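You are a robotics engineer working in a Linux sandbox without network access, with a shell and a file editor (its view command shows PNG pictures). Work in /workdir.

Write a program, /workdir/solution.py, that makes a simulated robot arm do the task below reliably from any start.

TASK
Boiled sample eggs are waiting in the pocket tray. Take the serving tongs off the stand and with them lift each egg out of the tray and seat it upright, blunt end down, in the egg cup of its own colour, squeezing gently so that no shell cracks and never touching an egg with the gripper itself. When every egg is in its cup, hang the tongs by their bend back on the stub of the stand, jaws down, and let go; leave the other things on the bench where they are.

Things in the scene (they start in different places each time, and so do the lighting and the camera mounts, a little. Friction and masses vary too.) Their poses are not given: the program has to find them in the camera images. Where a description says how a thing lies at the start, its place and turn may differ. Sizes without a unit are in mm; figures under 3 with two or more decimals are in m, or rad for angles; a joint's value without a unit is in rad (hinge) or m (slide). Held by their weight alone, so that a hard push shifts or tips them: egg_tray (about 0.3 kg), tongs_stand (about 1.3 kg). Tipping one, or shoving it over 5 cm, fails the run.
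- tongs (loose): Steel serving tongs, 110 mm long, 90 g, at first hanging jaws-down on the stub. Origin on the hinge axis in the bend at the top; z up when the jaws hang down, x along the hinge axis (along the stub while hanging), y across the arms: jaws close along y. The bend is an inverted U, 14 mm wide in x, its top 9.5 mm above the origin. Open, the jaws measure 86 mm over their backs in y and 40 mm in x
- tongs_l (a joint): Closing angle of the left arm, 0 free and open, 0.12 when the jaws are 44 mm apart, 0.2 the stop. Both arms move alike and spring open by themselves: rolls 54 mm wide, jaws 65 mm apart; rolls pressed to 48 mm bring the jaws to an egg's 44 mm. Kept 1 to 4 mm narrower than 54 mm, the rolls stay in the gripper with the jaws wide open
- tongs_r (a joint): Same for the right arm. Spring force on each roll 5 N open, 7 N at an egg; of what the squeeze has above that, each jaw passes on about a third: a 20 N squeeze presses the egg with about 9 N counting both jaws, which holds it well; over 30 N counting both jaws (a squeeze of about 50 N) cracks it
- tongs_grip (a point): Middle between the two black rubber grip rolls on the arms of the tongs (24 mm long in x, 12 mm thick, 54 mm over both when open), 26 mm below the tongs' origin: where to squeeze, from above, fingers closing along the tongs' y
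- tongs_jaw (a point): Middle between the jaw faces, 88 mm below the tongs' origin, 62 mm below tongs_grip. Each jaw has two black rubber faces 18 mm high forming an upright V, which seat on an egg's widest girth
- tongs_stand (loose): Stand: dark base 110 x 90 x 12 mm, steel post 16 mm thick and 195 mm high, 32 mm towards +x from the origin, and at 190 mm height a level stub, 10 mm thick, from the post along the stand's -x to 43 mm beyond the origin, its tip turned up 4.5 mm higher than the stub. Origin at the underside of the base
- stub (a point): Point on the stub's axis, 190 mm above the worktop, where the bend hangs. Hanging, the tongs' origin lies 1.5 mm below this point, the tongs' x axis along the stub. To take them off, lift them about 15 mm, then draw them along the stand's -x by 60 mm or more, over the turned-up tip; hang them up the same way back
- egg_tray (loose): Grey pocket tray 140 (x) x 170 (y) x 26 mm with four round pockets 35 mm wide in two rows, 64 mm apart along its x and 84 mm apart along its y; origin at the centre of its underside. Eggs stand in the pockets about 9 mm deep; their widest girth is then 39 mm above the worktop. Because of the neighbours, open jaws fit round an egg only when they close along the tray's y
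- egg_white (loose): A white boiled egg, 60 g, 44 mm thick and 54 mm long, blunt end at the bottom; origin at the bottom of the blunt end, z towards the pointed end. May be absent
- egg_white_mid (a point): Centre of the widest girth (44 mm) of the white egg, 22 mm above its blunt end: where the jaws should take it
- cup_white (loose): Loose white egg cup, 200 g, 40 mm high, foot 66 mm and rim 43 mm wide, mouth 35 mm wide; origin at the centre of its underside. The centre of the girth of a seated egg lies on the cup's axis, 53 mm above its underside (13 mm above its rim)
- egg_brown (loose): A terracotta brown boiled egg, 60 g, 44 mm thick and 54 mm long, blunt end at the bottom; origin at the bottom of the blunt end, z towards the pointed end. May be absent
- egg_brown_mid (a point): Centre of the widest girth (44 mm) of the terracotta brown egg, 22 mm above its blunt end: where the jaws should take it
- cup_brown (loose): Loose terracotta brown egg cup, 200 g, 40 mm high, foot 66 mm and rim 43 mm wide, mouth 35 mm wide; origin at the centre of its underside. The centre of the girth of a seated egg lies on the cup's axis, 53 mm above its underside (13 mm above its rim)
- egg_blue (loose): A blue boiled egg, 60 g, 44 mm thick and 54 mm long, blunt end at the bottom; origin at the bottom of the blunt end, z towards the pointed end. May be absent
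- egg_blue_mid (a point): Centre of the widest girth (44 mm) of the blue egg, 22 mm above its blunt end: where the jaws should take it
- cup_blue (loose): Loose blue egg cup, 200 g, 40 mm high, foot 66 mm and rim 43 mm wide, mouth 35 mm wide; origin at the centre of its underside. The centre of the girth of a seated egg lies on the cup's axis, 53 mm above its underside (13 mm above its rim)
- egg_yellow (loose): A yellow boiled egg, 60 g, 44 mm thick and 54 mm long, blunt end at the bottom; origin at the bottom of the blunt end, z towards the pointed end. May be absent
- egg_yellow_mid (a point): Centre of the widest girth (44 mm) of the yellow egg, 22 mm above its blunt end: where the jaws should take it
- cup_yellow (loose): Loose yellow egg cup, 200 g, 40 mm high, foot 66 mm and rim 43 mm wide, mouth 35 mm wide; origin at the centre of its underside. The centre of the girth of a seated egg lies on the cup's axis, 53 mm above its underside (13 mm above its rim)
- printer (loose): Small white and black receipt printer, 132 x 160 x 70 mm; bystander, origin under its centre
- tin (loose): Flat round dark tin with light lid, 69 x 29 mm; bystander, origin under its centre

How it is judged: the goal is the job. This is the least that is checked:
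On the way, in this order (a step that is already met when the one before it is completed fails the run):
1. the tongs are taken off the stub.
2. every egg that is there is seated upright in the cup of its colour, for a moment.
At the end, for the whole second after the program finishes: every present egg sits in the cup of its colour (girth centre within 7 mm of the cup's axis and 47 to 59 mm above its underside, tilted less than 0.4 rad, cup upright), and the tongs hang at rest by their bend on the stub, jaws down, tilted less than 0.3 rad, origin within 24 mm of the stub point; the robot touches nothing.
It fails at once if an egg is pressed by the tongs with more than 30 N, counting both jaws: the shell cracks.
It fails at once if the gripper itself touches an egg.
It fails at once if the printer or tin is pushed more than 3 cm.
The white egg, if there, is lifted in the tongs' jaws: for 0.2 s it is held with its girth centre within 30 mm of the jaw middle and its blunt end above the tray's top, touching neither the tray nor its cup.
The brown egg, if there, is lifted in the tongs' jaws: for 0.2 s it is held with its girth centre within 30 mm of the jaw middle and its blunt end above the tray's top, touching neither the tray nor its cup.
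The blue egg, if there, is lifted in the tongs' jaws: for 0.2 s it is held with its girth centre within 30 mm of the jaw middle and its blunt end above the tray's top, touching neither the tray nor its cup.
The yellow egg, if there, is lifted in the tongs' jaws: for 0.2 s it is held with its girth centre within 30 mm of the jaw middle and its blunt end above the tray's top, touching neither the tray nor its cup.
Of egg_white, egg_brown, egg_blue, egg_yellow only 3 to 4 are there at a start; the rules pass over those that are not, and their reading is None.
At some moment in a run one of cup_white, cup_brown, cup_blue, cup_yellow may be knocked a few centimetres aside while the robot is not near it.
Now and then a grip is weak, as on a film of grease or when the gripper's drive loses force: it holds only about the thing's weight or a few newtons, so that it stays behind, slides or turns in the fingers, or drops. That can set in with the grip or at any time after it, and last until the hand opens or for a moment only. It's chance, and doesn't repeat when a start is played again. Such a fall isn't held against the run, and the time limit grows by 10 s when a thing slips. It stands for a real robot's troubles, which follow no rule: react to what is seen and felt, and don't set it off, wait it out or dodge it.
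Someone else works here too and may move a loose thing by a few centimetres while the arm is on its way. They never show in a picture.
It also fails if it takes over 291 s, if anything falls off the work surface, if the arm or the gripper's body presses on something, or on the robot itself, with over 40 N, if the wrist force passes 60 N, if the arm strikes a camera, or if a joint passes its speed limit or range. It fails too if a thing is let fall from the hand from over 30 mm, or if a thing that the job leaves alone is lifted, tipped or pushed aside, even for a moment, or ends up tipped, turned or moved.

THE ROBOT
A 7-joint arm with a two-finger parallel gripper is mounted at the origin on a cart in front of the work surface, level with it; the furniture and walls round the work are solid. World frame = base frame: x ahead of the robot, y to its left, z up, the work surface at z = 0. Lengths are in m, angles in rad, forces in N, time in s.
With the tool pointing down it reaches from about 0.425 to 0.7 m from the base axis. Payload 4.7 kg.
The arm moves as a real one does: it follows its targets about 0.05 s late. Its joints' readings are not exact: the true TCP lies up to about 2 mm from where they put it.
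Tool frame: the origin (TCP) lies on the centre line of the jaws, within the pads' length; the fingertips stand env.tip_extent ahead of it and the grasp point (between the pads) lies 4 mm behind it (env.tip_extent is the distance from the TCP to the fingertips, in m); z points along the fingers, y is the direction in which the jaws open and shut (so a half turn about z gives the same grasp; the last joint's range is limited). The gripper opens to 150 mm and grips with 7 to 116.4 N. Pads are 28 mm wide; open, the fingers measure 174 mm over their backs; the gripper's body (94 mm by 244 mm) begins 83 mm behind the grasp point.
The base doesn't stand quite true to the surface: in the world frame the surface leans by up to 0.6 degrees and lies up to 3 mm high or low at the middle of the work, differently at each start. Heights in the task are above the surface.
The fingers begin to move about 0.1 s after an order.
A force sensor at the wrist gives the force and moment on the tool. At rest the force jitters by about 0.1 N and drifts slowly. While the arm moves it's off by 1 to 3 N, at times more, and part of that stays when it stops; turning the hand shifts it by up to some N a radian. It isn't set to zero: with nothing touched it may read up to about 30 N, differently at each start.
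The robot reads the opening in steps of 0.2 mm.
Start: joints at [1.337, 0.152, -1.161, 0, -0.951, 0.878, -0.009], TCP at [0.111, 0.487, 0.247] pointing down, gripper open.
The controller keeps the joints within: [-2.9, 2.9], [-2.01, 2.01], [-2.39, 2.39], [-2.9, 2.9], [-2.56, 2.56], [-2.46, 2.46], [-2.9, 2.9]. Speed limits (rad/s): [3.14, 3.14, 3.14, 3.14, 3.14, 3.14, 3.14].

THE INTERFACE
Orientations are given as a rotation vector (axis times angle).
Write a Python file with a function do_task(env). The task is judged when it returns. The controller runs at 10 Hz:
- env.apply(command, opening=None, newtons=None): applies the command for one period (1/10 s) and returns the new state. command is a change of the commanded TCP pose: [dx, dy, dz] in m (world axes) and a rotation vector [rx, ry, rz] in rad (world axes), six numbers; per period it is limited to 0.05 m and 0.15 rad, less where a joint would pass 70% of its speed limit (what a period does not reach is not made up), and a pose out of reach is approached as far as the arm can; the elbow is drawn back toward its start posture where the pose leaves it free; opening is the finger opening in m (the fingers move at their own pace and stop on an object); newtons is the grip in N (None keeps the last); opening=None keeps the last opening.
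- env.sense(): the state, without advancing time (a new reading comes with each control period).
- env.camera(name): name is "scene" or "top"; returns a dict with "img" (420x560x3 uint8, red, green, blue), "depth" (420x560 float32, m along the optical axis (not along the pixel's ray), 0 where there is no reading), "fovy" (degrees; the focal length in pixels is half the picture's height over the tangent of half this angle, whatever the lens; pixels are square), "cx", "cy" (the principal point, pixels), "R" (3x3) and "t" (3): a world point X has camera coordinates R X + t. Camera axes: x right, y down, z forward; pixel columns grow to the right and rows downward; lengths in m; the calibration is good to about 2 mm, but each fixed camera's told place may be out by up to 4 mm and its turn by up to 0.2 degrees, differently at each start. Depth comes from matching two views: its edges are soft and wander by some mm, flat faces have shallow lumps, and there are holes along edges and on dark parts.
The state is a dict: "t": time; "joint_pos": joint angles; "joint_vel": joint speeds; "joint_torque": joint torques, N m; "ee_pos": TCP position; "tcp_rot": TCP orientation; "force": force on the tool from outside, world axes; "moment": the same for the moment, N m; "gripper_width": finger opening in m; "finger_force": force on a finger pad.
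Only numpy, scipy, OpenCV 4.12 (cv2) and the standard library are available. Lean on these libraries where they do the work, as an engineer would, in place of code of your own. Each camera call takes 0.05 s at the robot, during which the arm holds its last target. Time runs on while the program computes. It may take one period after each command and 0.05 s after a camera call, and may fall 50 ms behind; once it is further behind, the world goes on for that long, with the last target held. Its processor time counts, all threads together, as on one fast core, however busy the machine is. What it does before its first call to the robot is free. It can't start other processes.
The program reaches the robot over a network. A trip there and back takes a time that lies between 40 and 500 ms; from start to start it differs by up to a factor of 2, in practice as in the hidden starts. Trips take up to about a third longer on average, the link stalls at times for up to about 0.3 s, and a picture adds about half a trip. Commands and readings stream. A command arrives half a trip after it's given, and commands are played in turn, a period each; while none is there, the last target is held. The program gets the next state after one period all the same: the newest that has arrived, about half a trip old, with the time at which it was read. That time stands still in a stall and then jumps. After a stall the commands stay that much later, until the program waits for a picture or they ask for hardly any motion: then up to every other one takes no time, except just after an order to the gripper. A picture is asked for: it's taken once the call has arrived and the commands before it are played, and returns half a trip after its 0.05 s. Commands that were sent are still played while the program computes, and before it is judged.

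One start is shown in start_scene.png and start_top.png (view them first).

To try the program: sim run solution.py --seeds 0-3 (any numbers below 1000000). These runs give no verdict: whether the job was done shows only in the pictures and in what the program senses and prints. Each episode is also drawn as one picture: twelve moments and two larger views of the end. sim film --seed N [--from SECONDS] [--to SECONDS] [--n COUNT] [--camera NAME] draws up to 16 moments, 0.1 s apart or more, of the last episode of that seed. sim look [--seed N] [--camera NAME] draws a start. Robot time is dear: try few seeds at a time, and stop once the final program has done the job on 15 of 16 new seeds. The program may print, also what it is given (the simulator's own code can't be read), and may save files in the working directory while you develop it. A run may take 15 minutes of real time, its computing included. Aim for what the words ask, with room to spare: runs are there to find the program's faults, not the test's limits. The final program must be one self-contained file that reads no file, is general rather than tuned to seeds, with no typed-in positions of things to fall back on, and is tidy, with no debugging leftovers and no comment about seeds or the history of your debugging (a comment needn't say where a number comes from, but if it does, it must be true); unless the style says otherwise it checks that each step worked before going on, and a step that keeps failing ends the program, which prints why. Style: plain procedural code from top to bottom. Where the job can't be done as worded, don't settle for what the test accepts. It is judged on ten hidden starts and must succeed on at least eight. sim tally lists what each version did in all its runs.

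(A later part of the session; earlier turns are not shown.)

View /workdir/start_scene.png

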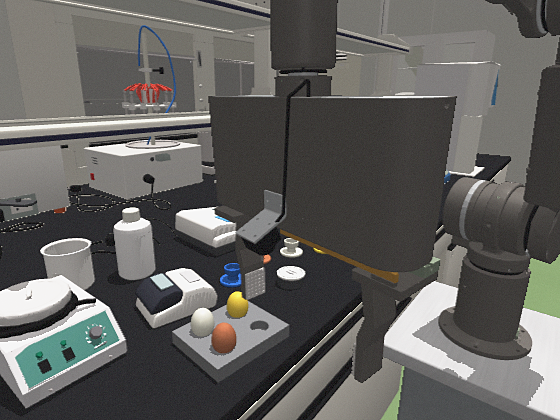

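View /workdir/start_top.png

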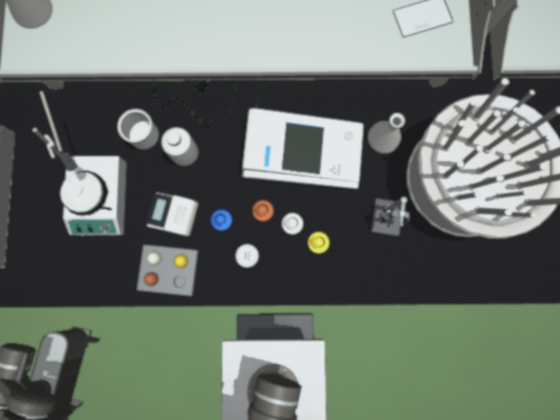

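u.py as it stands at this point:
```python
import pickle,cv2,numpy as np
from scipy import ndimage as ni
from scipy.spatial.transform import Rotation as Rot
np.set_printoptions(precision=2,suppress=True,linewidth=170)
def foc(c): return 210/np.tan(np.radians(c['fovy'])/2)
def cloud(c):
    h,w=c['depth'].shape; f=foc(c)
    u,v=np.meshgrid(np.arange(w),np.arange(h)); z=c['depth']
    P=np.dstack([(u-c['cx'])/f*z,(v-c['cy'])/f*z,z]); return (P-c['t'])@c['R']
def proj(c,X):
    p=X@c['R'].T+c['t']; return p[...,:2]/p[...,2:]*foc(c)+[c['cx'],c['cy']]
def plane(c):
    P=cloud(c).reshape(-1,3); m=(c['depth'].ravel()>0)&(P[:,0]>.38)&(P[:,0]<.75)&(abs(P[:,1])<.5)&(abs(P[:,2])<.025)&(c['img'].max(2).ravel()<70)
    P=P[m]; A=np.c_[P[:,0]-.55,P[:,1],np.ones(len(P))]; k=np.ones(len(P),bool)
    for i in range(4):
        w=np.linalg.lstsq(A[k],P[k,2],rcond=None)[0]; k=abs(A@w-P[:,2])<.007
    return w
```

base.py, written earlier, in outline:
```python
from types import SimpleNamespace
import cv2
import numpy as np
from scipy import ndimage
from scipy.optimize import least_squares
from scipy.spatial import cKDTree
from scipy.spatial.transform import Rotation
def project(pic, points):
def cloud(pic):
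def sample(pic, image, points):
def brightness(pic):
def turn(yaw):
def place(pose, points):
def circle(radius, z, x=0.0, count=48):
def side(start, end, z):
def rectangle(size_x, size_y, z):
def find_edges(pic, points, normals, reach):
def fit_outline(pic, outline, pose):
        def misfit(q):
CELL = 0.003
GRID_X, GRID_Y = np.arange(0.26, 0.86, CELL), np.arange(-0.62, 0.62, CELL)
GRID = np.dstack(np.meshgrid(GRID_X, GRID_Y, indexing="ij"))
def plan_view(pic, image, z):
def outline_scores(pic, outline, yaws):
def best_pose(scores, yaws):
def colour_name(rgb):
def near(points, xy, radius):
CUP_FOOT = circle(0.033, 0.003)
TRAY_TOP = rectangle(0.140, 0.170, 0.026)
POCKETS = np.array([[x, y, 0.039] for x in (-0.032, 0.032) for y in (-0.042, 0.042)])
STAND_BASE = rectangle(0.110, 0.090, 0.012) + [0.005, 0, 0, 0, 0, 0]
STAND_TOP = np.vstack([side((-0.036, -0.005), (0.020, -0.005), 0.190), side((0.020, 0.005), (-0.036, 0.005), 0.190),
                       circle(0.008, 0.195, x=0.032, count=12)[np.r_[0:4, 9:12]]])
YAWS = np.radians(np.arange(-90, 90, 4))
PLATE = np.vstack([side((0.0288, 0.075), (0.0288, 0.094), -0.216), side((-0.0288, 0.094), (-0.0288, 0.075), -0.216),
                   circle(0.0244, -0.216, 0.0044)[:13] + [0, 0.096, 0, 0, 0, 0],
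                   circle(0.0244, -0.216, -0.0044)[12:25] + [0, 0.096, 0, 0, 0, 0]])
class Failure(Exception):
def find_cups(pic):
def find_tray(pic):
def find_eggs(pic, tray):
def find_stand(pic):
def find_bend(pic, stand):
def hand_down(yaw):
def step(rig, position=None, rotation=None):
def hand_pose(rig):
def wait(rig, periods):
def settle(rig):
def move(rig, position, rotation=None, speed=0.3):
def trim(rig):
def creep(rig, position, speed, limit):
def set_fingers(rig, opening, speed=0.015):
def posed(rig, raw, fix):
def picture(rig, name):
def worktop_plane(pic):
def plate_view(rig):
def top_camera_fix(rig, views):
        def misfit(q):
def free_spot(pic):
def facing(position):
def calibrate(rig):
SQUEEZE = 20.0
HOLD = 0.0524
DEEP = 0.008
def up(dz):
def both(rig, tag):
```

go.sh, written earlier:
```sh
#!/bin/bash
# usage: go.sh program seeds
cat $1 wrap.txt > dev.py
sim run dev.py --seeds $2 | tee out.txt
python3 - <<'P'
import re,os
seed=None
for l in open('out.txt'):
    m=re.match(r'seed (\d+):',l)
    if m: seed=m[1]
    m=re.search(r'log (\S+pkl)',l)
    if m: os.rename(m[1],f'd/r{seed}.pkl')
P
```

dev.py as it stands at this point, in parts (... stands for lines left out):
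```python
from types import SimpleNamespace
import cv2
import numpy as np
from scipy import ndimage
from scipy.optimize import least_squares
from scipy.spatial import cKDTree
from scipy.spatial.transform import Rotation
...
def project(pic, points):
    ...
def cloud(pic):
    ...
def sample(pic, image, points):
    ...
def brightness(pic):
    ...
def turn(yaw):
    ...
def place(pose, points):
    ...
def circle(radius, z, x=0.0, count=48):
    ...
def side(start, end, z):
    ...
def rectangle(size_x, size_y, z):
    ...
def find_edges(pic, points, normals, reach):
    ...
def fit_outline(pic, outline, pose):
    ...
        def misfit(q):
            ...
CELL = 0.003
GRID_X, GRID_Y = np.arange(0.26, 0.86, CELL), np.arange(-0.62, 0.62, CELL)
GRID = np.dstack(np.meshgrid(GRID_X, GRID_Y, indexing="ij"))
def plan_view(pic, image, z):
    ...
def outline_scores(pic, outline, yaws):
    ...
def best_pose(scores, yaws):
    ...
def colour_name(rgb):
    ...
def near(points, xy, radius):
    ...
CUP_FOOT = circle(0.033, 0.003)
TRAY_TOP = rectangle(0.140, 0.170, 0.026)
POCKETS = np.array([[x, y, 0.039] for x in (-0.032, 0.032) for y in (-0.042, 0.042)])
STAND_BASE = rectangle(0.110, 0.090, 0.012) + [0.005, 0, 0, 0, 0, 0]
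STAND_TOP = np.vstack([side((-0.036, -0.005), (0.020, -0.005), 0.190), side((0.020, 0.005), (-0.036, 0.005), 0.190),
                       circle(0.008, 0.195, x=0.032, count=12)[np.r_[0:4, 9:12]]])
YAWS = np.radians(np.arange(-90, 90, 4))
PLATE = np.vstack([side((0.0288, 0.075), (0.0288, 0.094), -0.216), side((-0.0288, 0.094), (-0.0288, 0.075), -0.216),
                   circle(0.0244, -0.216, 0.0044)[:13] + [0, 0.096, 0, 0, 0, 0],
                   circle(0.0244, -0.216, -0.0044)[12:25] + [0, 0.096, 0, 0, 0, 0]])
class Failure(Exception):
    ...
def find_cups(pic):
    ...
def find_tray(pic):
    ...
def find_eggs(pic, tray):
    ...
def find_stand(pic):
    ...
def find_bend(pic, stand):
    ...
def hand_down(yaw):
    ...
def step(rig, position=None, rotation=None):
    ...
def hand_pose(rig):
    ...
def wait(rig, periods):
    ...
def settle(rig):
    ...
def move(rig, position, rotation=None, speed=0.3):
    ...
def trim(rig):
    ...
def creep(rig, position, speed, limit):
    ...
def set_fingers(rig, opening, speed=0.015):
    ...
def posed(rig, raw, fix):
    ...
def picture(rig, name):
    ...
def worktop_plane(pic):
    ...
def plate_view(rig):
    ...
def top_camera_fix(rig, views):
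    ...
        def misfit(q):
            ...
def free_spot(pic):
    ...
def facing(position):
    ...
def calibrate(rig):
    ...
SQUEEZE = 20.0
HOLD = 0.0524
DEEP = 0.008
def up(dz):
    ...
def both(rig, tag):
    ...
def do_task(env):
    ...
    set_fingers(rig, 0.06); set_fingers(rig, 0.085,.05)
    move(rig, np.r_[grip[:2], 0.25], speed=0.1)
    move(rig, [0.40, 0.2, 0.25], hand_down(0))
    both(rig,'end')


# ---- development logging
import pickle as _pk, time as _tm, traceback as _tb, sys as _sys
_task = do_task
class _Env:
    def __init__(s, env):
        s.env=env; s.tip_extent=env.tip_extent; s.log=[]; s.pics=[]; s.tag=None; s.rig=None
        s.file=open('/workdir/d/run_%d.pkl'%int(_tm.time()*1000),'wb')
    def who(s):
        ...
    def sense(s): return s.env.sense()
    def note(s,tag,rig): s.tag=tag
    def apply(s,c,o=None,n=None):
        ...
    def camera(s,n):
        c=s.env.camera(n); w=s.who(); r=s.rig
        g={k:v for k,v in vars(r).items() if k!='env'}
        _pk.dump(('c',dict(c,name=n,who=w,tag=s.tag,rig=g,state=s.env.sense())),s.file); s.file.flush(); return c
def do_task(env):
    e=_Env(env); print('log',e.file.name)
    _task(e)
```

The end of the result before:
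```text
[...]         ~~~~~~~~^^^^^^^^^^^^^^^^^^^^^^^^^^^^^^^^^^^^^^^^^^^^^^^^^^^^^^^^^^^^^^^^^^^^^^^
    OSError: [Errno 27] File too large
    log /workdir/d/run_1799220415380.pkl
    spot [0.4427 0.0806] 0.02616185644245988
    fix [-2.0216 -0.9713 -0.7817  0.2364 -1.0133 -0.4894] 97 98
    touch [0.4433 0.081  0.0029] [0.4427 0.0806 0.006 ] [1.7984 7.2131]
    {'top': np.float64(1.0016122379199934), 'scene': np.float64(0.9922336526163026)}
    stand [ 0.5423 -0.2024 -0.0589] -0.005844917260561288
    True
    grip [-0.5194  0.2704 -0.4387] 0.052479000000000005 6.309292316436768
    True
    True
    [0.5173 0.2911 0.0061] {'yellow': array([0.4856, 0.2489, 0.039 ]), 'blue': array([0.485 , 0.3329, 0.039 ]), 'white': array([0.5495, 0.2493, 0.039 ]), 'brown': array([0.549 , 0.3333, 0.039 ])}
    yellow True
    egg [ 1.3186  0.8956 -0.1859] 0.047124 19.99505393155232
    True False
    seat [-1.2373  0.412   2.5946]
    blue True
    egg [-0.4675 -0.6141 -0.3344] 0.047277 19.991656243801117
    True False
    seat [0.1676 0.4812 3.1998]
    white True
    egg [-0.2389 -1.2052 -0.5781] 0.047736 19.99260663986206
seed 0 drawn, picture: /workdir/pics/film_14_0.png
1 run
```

```bash
cd /workdir; ls -la d/r0.pkl; df -h . | tail -1
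cat >> u.py <<'E'
import glob
def load(seed):
    S=[];C=[]
    for fn in sorted(glob.glob(f'd/r{seed}.pkl')+glob.glob(f'd/r{seed}/*.pkl')):
        f=open(fn,'rb')
        while True:
            try: k,v=pickle.load(f)
            except Exception: break
            if k=='c' and v['depth'].dtype==np.uint16: v['depth']=v['depth'].astype('f4')/1e4
            (S if k=='s' else C).append(v)
    return S,C
from types import SimpleNamespace
def topic(M,c):
    r=SimpleNamespace(**c['rig']); p=M.posed(r,c,r.fix[c['name']]); p['scale']=r.scale[c['name']]; return r,p
def crop(p,X,half,size=400):
    u,v=(lambda q:q[:2]/q[2]*p['f']+p['centre'])(p['R']@X+p['t']); d=(p['R']@X+p['t'])[2]; k=size/2/(half/d*p['f'])
    return cv2.warpAffine(p['img'][...,::-1].copy(),np.array([[k,0,size/2-k*u],[0,k,size/2-k*v]]),(size,size),flags=cv2.INTER_CUBIC)
def sheet(t,n,fn):
    t=t+[t[0]*0]*(-len(t)%n); cv2.imwrite(fn,np.vstack([np.hstack(t[i:i+n]) for i in range(0,len(t),n)]))
E
cat > v.py <<'E'
from u import *
import base as M
S,C=load(0); t=[]
for c in C:
    if c['name']=='scene' and c['tag']:
        r,p=topic(M,c); im=crop(p,r.position-[0,0,.04],.11); cv2.putText(im,c['tag']+' %.0f'%c['state']['t'],(5,20),0,.6,(0,255,0)); t.append(im)
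sheet(t,5,'pics/a.png')
E
python3 v.py
```

View /workdir/pics/a.png

```text
-rw-r--r-- 1 agent agent 67108864 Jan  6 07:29 d/r0.pkl
/dev/vda        252G  2.4G   79G   3% /
```

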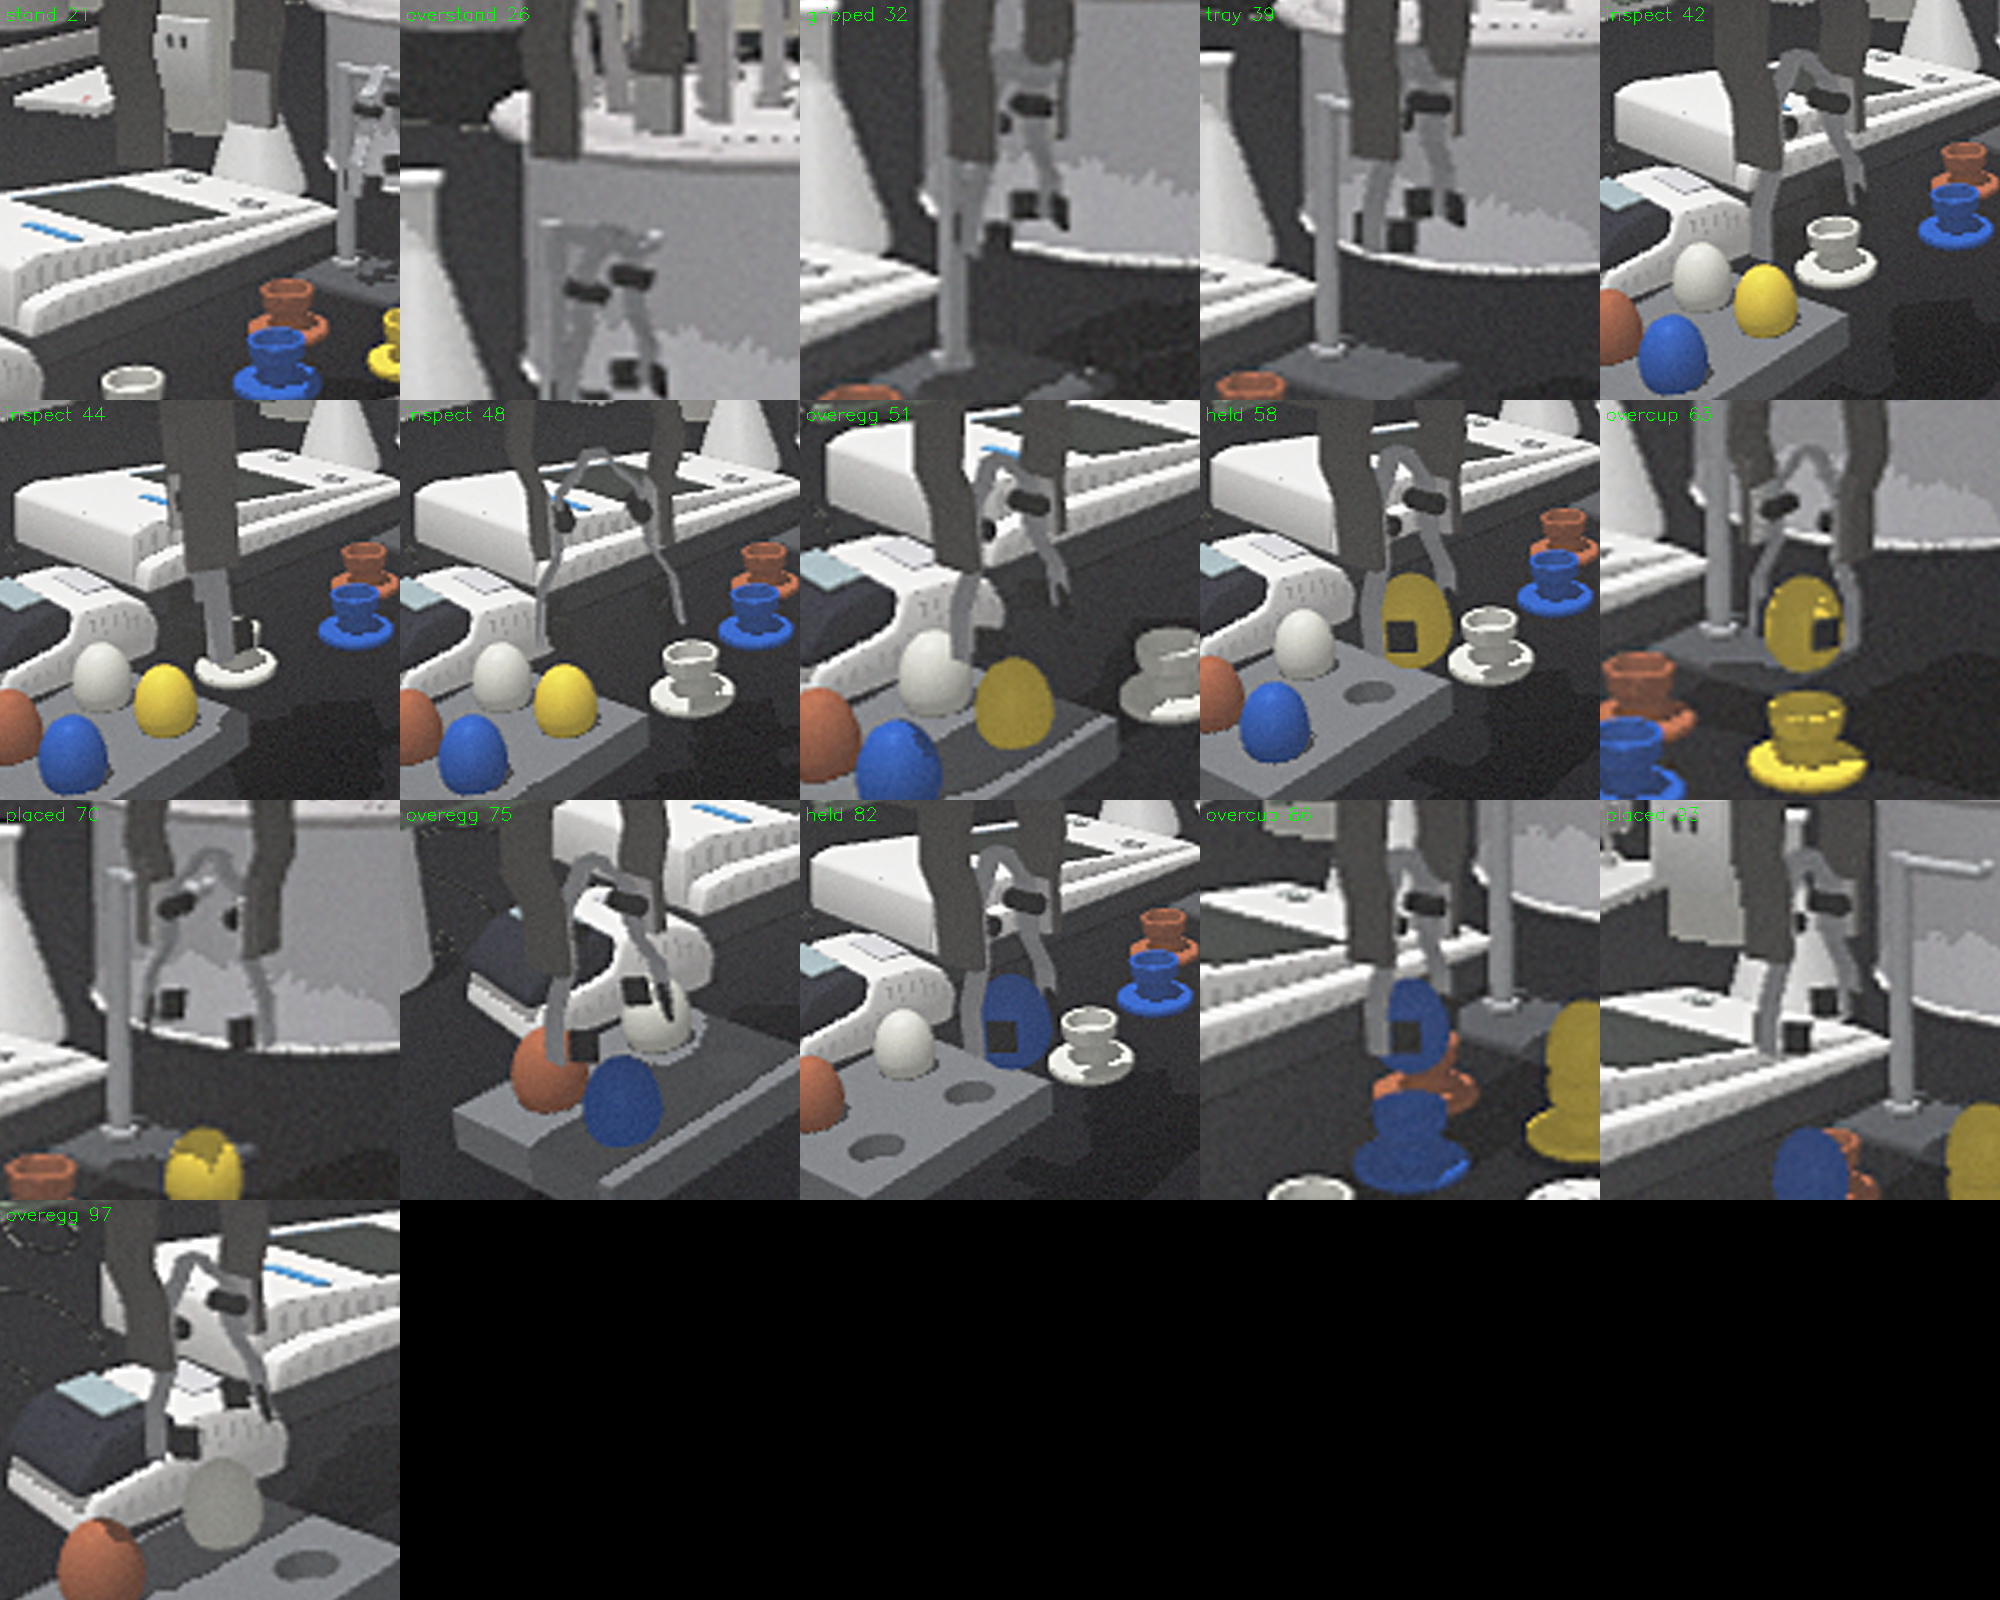

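```bash
cd /workdir; python3 - <<'E'
s=open('wrap.txt').read()
s=s.replace("s.file=open('/workdir/d/run_%d.pkl'%int(_tm.time()*1000),'wb')","s.dir='/workdir/d/run_%d'%int(_tm.time()*1e6); _os.mkdir(s.dir); s.n=0; s.file=open(s.dir+'/000.pkl','wb')")
s=s.replace("import pickle as _pk,","import os as _os, pickle as _pk,")
s=s.replace("_pk.dump(('c',dict(c,name=n,who=w,tag=s.tag,rig=g,state=s.env.sense())),s.file); s.file.flush(); return c","s.n+=1\n        with open(s.dir+'/%03d.pkl'%s.n,'wb') as f: _pk.dump(('c',dict(c,depth=(np.minimum(c['depth'],6)*1e4).astype('u2'),name=n,who=w,tag=s.tag,rig=g,state=s.env.sense())),f)\n        return c")
s=s.replace("e.file.name","e.dir")
open('wrap.txt','w').write(s)
s=open('go.sh').read()
s=s.replace(r"log (\S+pkl)",r"log (/\S+)").replace("if m: os.rename(m[1],f'd/r{seed}.pkl')","if m: os.system(f'rm -rf d/r{seed} d/r{seed}.pkl; mv {m[1]} d/r{seed}')")
open('go.sh','w').write(s)
E
time ./go.sh base.py 1-4
```

```text
seed 1: ran (133.94 s, 2.12 s of it while the program computed)
  peaks (forces smoothed over 0.04 s; joint_speed as a share of its limit): {'wrist_N': 12.91, 'joint_speed': 0.51}; upsets: ['cup_blue knocked at 37.6 s']
  printed:
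    log /workdir/d/run_1799220782442670
    spot [ 0.4876 -0.0489] 0.03664174029146558
    fix [ 2.2378 -4.8247  1.9523  0.341  -0.2198  1.8038] 152 154
    touch [ 0.4879 -0.0483  0.0001] [ 0.4876 -0.0489 -0.005 ] [-9.8243  1.3375]
    {'top': np.float64(0.9979698389946429), 'scene': np.float64(0.9947005465877076)}
    stand [ 0.4233 -0.2806  0.2067] -0.0077743542494833695
    True
    grip [-0.1116  0.9757 -1.0817] 0.052479000000000005 6.048594813037198
    True
    True
    [0.4528 0.3131 0.0312] {'white': array([0.4221, 0.2701, 0.039 ]), 'blue': array([0.4195, 0.354 , 0.039 ]), 'yellow': array([0.4834, 0.356 , 0.039 ])}
    white True
    egg [-0.0241  0.0519 -0.4628] 0.047277 19.999874532222748
    True False
    seat [0.0117 0.5144 3.6001]
    blue True
    egg [-0.1821 -0.4659  0.3821] 0.047583 20.000005066394806
    True False
    seat [0.0429 0.3392 2.6469]
    yellow True
    egg [-1.0837 -1.7161 -0.2757] 0.047277 20.000115931034088
    True False
    seat [-1.9749  0.4305  2.4957]
    [ 0.4234 -0.2808  0.2065]
    True
    False [ 0.0187  0.2765 -0.8109]
seed 2: ran (160.03 s, 2.43 s of it while the program computed)
  peaks (forces smoothed over 0.04 s; joint_speed as a share of its limit): {'wrist_N': 18.37, 'joint_speed': 0.44}; upsets: ['cup_white was moved 19 mm at 10.5 s', 'cup_yellow knocked at 50.0 s']
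  printed:
    log /workdir/d/run_1799220782545020
    spot [ 0.5091 -0.0306] 0.020870902621081912
    fix [-1.0092 -0.6291 -3.9583  0.8442 -1.4042  0.3411] 128 130
    touch [ 0.5092 -0.0307 -0.001 ] [ 0.5091 -0.0306  0.004 ] [3.8044 9.0488]
    {'top': np.float64(1.0003707356358194), 'scene': np.float64(0.9960070291095278)}
    stand [ 0.5182 -0.2347  0.1196] -0.007202054837620415
    True
    grip [ 0.4425 -0.0265 -1.0549] 0.052632000000000005 6.30920447409153
    True
    True
    [ 0.5328  0.3115 -0.4838] {'yellow': array([0.4849, 0.2892, 0.039 ]), 'white': array([0.524 , 0.3636, 0.039 ]), 'brown': array([0.5416, 0.2595, 0.039 ]), 'blue': array([0.5806, 0.3338, 0.039 ])}
    yellow True
    egg [-0.1596 -1.8326  0.8416] 0.04743 19.996808767318726
    True False
    seat [-0.0362 -0.4993  3.9658]
    white True
    egg [-0.0707 -0.8432 -0.0124] 0.047583 19.997247755527496
    True False
    seat [ 0.1536 -0.8252  2.6132]
    brown True
    egg [-0.8469 -1.3176  1.2081] 0.04743 19.996080100536346
    True False
    seat [0.0191 0.0819 4.0159]
    blue True
    egg [0.0328 0.4331 0.9738] 0.047736 19.99625712633133
    True False
    seat [-0.2286  1.7131  3.0541]
    [ 0.5181 -0.2351  0.1263]
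    True
    False [-0.6239 -0.9508 -1.3402]
seed 3: stopped at 20.72 s: the program stopped with an error, or used up its computing time (20.72 s, 0.14 s of it while the program computed)
  peaks (forces smoothed over 0.04 s; joint_speed as a share of its limit): {'wrist_N': 14.33, 'joint_speed': 0.3}; upsets: ['cup_white was moved 25 mm at 4.7 s']
  printed:
    Traceback (most recent call last):
      File "/workdir/dev.py", line 481, in do_task
        _task(e)
        ~~~~~^^^
      File "/workdir/dev.py", line 395, in do_task
        stand = find_stand(top); bend = find_bend(top, stand)
                                        ~~~~~~~~~^^^^^^^^^^^^
      File "/workdir/dev.py", line 193, in find_bend
        profile = sample(pic, brightness(pic), place(stand, arms)).mean(axis=0)
                                               ~~~~~^^^^^^^^^^^^^
      File "/workdir/dev.py", line 40, in place
        return np.asarray(points) @ turn(pose[2]).T + [pose[0], pose[1], 0]
                                         ~~~~^^^
    TypeError: 'NoneType' object is not subscriptable
    log /workdir/d/run_1799220782468556
    spot [0.4299 0.0086] 0.058813953501147334
    fix [ 0.9154 -0.5822 -0.1455 -1.9286 -1.4544  3.3634] 143 144
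    touch [ 0.4303  0.0086 -0.0036] [ 0.4299  0.0086 -0.0015] [12.4317 -1.1443]
    {'top': np.float64(1.000912029487303), 'scene': np.float64(0.9991236460470747)}
seed 4: ran (133.95 s, 2.2 s of it while the program computed)
  peaks (forces smoothed over 0.04 s; joint_speed as a share of its limit): {'wrist_N': 10.43, 'joint_speed': 0.37}
  printed:
    log /workdir/d/run_1799220782395728
    spot [0.4699 0.0094] 0.04379992282776299
    fix [ 4.075  -3.9873  4.6624 -0.9505 -1.0759 -0.617 ] 138 139
    touch [0.4703 0.01   0.0031] [ 0.4699  0.0094 -0.0068] [-5.0154 -1.301 ]
    {'top': np.float64(0.996326779383457), 'scene': np.float64(1.001093789957402)}
    stand [ 0.4925 -0.311  -0.0674] -0.00641934105723141
    True
    grip [ 0.1005 -0.0327 -1.2398] 0.052479000000000005 5.900240562914405
    True
    True
    [0.4601 0.2871 0.1524] {'brown': array([0.4348, 0.2407, 0.039 ]), 'blue': array([0.4981, 0.2504, 0.039 ]), 'yellow': array([0.4853, 0.3334, 0.039 ])}
    brown True
    egg [ 0.027   0.7735 -0.3328] 0.047124 19.999940484922263
    True False
    seat [-0.0207  1.3025  2.7308]
    blue True
    egg [-0.4451  0.6349 -0.0133] 0.047124 20.0000525865471
    True False
    seat [ 0.2571 -0.0159  2.8954]
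    yellow True
    egg [-0.1867  0.531  -0.2139] 0.047277 19.999987589908415
    True False
    seat [-0.0561  0.2158  3.9113]
    [ 0.4924 -0.3112 -0.0648]
    True
    False [-0.2509  0.5654 -1.4123]
seed 1 drawn, picture: /workdir/pics/film_18_1.png
seed 2 drawn, picture: /workdir/pics/film_18_2.png
seed 3 drawn, picture: /workdir/pics/film_18_3.png
seed 4 drawn, picture: /workdir/pics/film_18_4.png
4 run

real	4m25.241s
user	0m0.087s
sys	0m0.014s
```

View /workdir/pics/film_18_2.png

```bash
cd /workdir; cat > v.py <<'E'
from u import *
import base as M
S,C=load(3); t=[]
c=[c for c in C if c['tag']=='stand' and c['name']=='top'][0]; r,p=topic(M,c)
sc=M.outline_scores(p, M.STAND_BASE, M.YAWS) + M.outline_scores(p, M.STAND_TOP, M.YAWS)
st=M.best_pose(sc,M.YAWS); print(st,sc.max(),M.fit_outline(p,np.vstack([M.STAND_BASE,M.STAND_TOP,M.STAND_TOP]),st))
t.append(crop(p,np.array([.5,-.35,.1]),.12,500))
for k in (1,2,4):
    S,C=load(k)
    c=[c for c in C if c['tag']=='end' and c['name']=='scene'][0]; r,p=topic(M,c)
    t.append(crop(p,np.array([.5,-.05,.08]),.2,500))
sheet(t,4,'pics/a.png')
S,C=load(4)
t0=[c['state']['t'] for c in C if c['tag']=='overcup'][0]
for s in S:
    if t0<s['t']<t0+6.5: print('%.2f'%s['t'],s['who'],s['ee_pos']*1000,s['force'],s['moment']*100,np.array([s['gripper_width']*1000,s['finger_force']]))
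E
python3 v.py
```

View /workdir/pics/a.png

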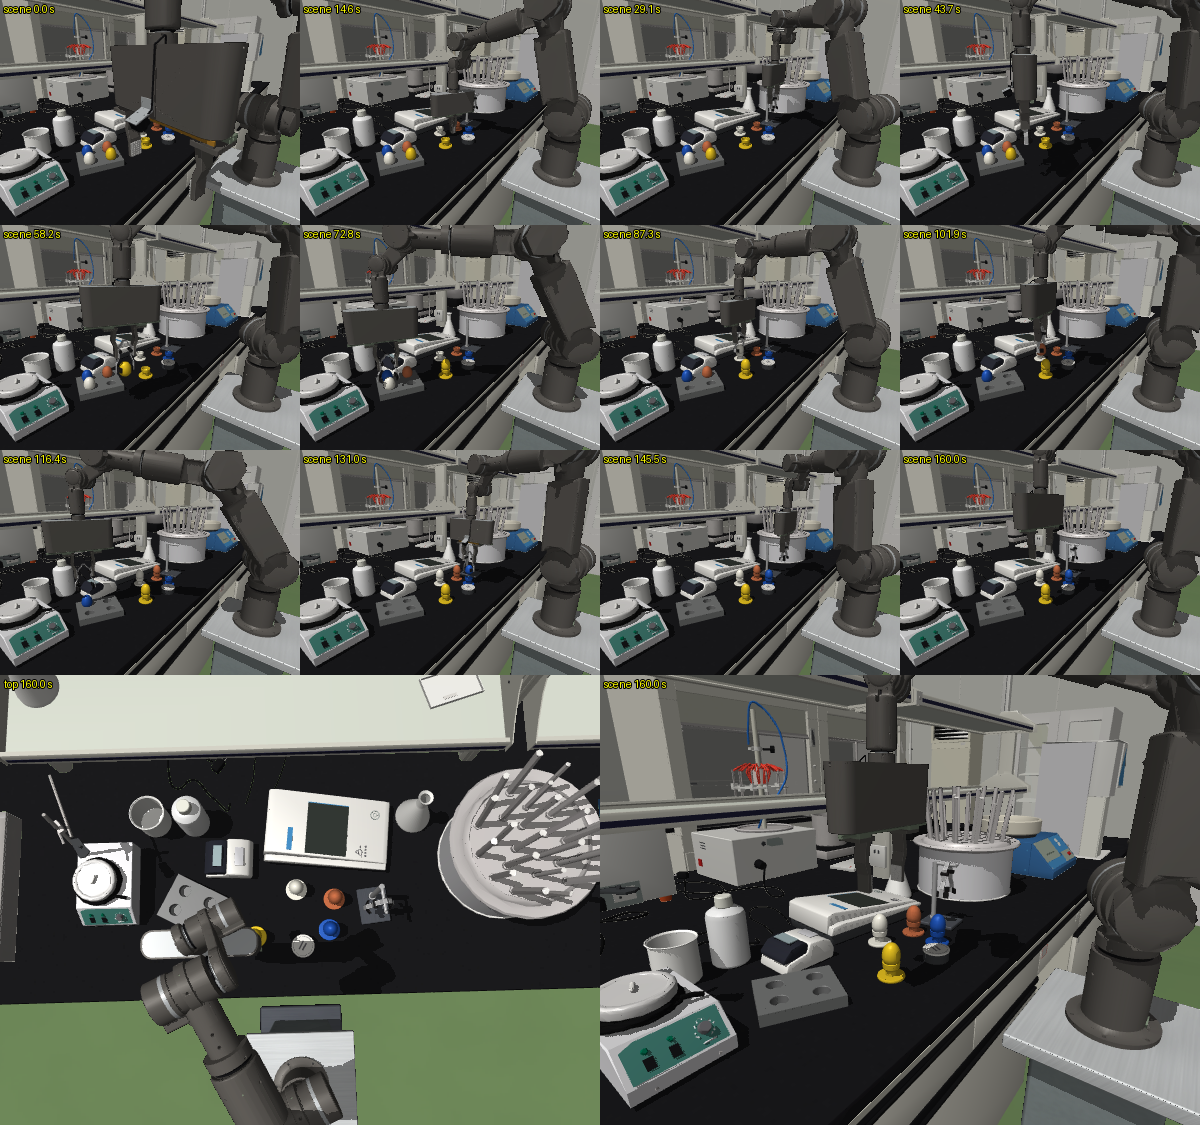

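```text
[ 0.52  0.53 -1.57] 1.2857361 (array([ 0.52,  0.54, -1.6 ]), np.float64(0.41037735849056606), np.float64(-0.00022077841121992528))
61.95 creep/settle/wait/step [570.36  28.03 142.75] [-11.81  -0.9   -5.32] [-4.34 40.66  7.85] [47.12 20.  ]
62.04 creep/settle/wait/step [570.34  28.04 142.72] [-12.2  -0.6  -5.6] [-5.21 41.73  8.03] [47.12 20.  ]
62.15 creep/settle/wait/step [570.35  28.03 142.74] [-11.96  -0.76  -5.36] [-5.85 41.97  7.03] [47.12 20.  ]
62.25 creep/step [570.36  28.02 142.74] [-12.15  -1.01  -5.19] [-6.03 41.93  6.54] [47.12 20.  ]
62.34 creep/step [570.41  28.03 142.09] [-11.34  -1.07  -4.75] [-3.8  39.85  6.66] [47.12 20.  ]
62.45 creep/step [569.44  28.   139.12] [-12.31  -0.5   -6.1 ] [-4.6  44.83  6.71] [47.12 20.  ]
62.55 creep/step [569.17  27.98 137.21] [-11.97  -0.75  -4.76] [-5.98 38.71  6.71] [47.12 20.  ]
62.64 creep/step [568.79  27.96 135.45] [-11.95  -0.56  -5.06] [-5.37 42.02  7.17] [47.12 20.  ]
62.75 creep/step [568.38  27.95 133.38] [-12.38  -0.42  -4.35] [-5.04 43.32  7.36] [47.12 20.  ]
62.85 creep/step [568.91  27.97 131.59] [-12.    -0.23  -4.6 ] [-4.34 41.35  7.72] [47.12 20.  ]
62.94 creep/step [569.27  28.18 129.94] [-12.12  -0.25  -4.71] [-1.48 41.72  8.25] [47.12 20.  ]
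63.04 creep/step [569.41  28.56 128.03] [-12.08  -0.78  -5.1 ] [-5.2  42.37  7.22] [47.12 20.  ]
63.15 creep/step [569.56  28.64 125.98] [-11.7   -0.46  -5.07] [-5.44 40.85  9.94] [47.12 20.  ]
63.25 creep/step [569.63  28.64 124.07] [-11.83   0.03  -4.45] [-4.81 40.67  7.13] [47.12 20.  ]
63.35 creep/step [569.68  28.64 122.16] [-11.96  -1.12  -4.82] [-5.8  39.66  7.72] [47.12 20.  ]
63.45 creep/step [569.68  28.64 120.41] [-12.11  -1.07  -5.05] [-4.97 41.19  8.17] [47.12 20.  ]
63.54 creep/step [569.75  28.65 118.67] [-11.61  -0.66  -3.89] [-4.73 39.89  6.67] [47.12 20.  ]
63.65 creep/step [569.39  28.63 117.15] [-12.13  -0.57  -5.41] [-3.85 43.1   6.71] [47.12 20.  ]
63.74 creep/step [569.55  28.64 117.42] [-11.2   -0.78  -4.73] [-5.68 36.1   7.88] [47.12 20.  ]
63.85 creep/settle/wait/step [569.34  28.63 117.3 ] [-11.44  -0.76  -5.03] [-5.96 39.93  7.67] [47.12 20.  ]
63.95 creep/settle/wait/step [569.28  28.62 117.25] [-11.61  -0.9   -5.01] [-6.62 42.43  6.89] [47.12 20.  ]
64.04 creep/settle/wait/step [569.41  28.63 117.38] [-11.62  -0.96  -4.72] [-6.39 38.73  7.73] [47.12 20.  ]
64.15 creep/step [569.31  28.63 117.27] [-11.68  -0.97  -4.84] [-5.37 42.1   6.11] [47.12 20.  ]
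64.24 creep/step [569.51  28.64 117.3 ] [-12.09  -0.95  -5.14] [-5.74 42.59  7.26] [47.12 20.  ]
64.35 creep/step [569.95  28.65 117.36] [-11.26  -0.81  -5.07] [-6.35 40.8   6.82] [47.12 20.  ]
64.45 creep/step [569.9   28.65 117.05] [-11.06  -0.94  -5.29] [-5.67 42.47  7.52] [47.12 20.  ]
64.55 creep/step [569.73  28.64 116.52] [-11.4   -0.8   -4.92] [-4.75 39.54  6.28] [47.12 20.  ]
64.65 creep/step [569.92  28.66 116.25] [-11.66  -0.48  -5.12] [-4.84 40.33  6.58] [47.12 20.  ]
64.74 creep/step [569.78  28.7  115.56] [-11.69  -0.05  -4.16] [ 5.37 40.85  7.12] [47.12 20.  ]
64.84 creep/step [569.86  28.74 115.35] [-11.74  -0.2   -3.41] [ 9.14 41.47  7.04] [47.12 20.  ]
64.95 set_fingers/step [569.91  28.96 115.03] [-11.78   0.27  -3.36] [13.33 45.26  7.78] [47.12 20.  ]
65.04 set_fingers/step [569.83  29.5  114.62] [-12.08  -0.33  -3.82] [ 6.95 43.15  7.3 ] [47.12 20.  ]
65.15 set_fingers/step [569.65  30.13 114.29] [-11.6   -0.54  -4.72] [ 1.14 39.25  6.24] [47.12 20.  ]
65.24 set_fingers/step [569.62  30.21 114.21] [-11.44  -0.39  -4.66] [ 3.4  38.42  7.73] [47.12 20.  ]
65.35 set_fingers/step [569.64  30.03 114.22] [-11.64   0.13  -4.45] [19.29 38.61  7.1 ] [47.28 20.  ]
65.44 set_fingers/step [569.63  30.13 114.21] [-11.67  -0.06  -4.69] [ 7.14 38.47  8.71] [47.12 20.  ]
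65.55 set_fingers/step [569.64  30.11 114.22] [-11.39  -0.07  -4.78] [ 8.08 38.92  6.85] [47.28 17.36]
65.64 set_fingers/step [569.64  29.75 114.22] [-11.64  -0.53  -4.89] [-3.84 42.18  7.11] [48.2   7.21]
65.74 set_fingers/step [569.7   28.58 114.23] [-12.43  -0.9   -4.55] [-7.85 42.58  8.34] [49.57  6.94]
65.85 set_fingers/wait/step [569.72  28.08 114.22] [-11.83  -0.49  -4.72] [-5.49 42.38  7.47] [50.95  6.64]
65.95 set_fingers/wait/step [569.74  27.89 114.23] [-11.88  -0.55  -4.57] [-6.27 42.32  7.12] [52.33  6.22]
66.03 set_fingers/wait/step [569.74  27.84 114.23] [-12.15  -0.6   -4.53] [-5.22 40.86  7.96] [52.48  6.02]
66.15 set_fingers/wait/step [569.74  27.81 114.22] [-11.75  -0.66  -4.56] [-4.66 42.21  7.79] [52.48  5.98]
66.23 set_fingers/wait/step [569.74  27.8  114.23] [-11.75  -0.67  -4.58] [-5.83 39.66  7.34] [52.48  5.98]
66.34 move/step [569.74  27.8  114.23] [-11.95  -0.63  -4.51] [-4.68 41.9   7.51] [52.48  5.98]
66.45 move/step [569.74  27.8  114.22] [-11.95  -0.47  -4.52] [-4.3  41.14  6.93] [52.48  5.98]
66.55 move/step [569.73  27.8  114.23] [-11.58  -0.47  -4.59] [-4.87 36.6   8.12] [52.48  5.98]
66.64 move/step [568.12  27.74 115.04] [-12.3   -0.8   -5.55] [-4.27 40.14  7.6 ] [52.48  5.99]
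66.74 move/step [566.61  27.67 120.84] [-12.69   0.54  -4.97] [-4.26 43.86  7.67] [52.48  5.98]
66.85 move/step [568.03  27.73 130.68] [-12.43  -0.48  -5.03] [-5.6  40.3   7.18] [52.48  5.99]
66.95 move/step [569.24  27.78 141.62] [-10.43  -1.6   -5.46] [-5.57 39.05  7.81] [52.48  5.99]
67.05 move/step [569.69  27.79 152.39] [-11.53  -1.11  -4.95] [-5.46 42.66  8.71] [52.48  5.99]
67.14 move/step [569.93  27.81 162.04] [-12.54  -1.52  -3.53] [-6.44 40.63  7.82] [52.48  5.99]
67.24 move/step [570.1   27.82 172.05] [-12.3   -1.25  -5.12] [-6.56 40.33  7.8 ] [52.48  5.99]
67.35 move/step [570.21  27.82 181.88] [-11.91   0.22  -4.64] [-5.56 40.66  7.37] [52.48  5.99]
67.44 move/step [570.26  27.81 189.06] [-11.84  -0.39  -5.71] [-4.76 41.09  8.41] [52.48  5.99]
67.55 move/step [570.31  27.82 195.77] [-11.77  -0.5   -4.75] [-4.82 39.25  7.11] [52.48  5.98]
67.64 move/step [570.29  27.82 199.82] [-11.36  -0.31  -3.67] [-4.79 41.92  6.87] [52.48  5.98]
67.74 both/settle/wait/step [570.31  27.81 202.24] [-11.72  -0.55  -3.95] [-3.79 41.09  8.24] [52.48  5.98]
67.85 both/settle/wait/step [570.12  27.81 202.68] [-11.81  -0.59  -4.35] [-6.28 42.81  6.47] [52.48  5.98]
67.95 both/settle/wait/step [570.09  27.81 202.62] [-11.5   -0.51  -4.66] [-5.03 43.27  7.68] [52.48  5.98]
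```

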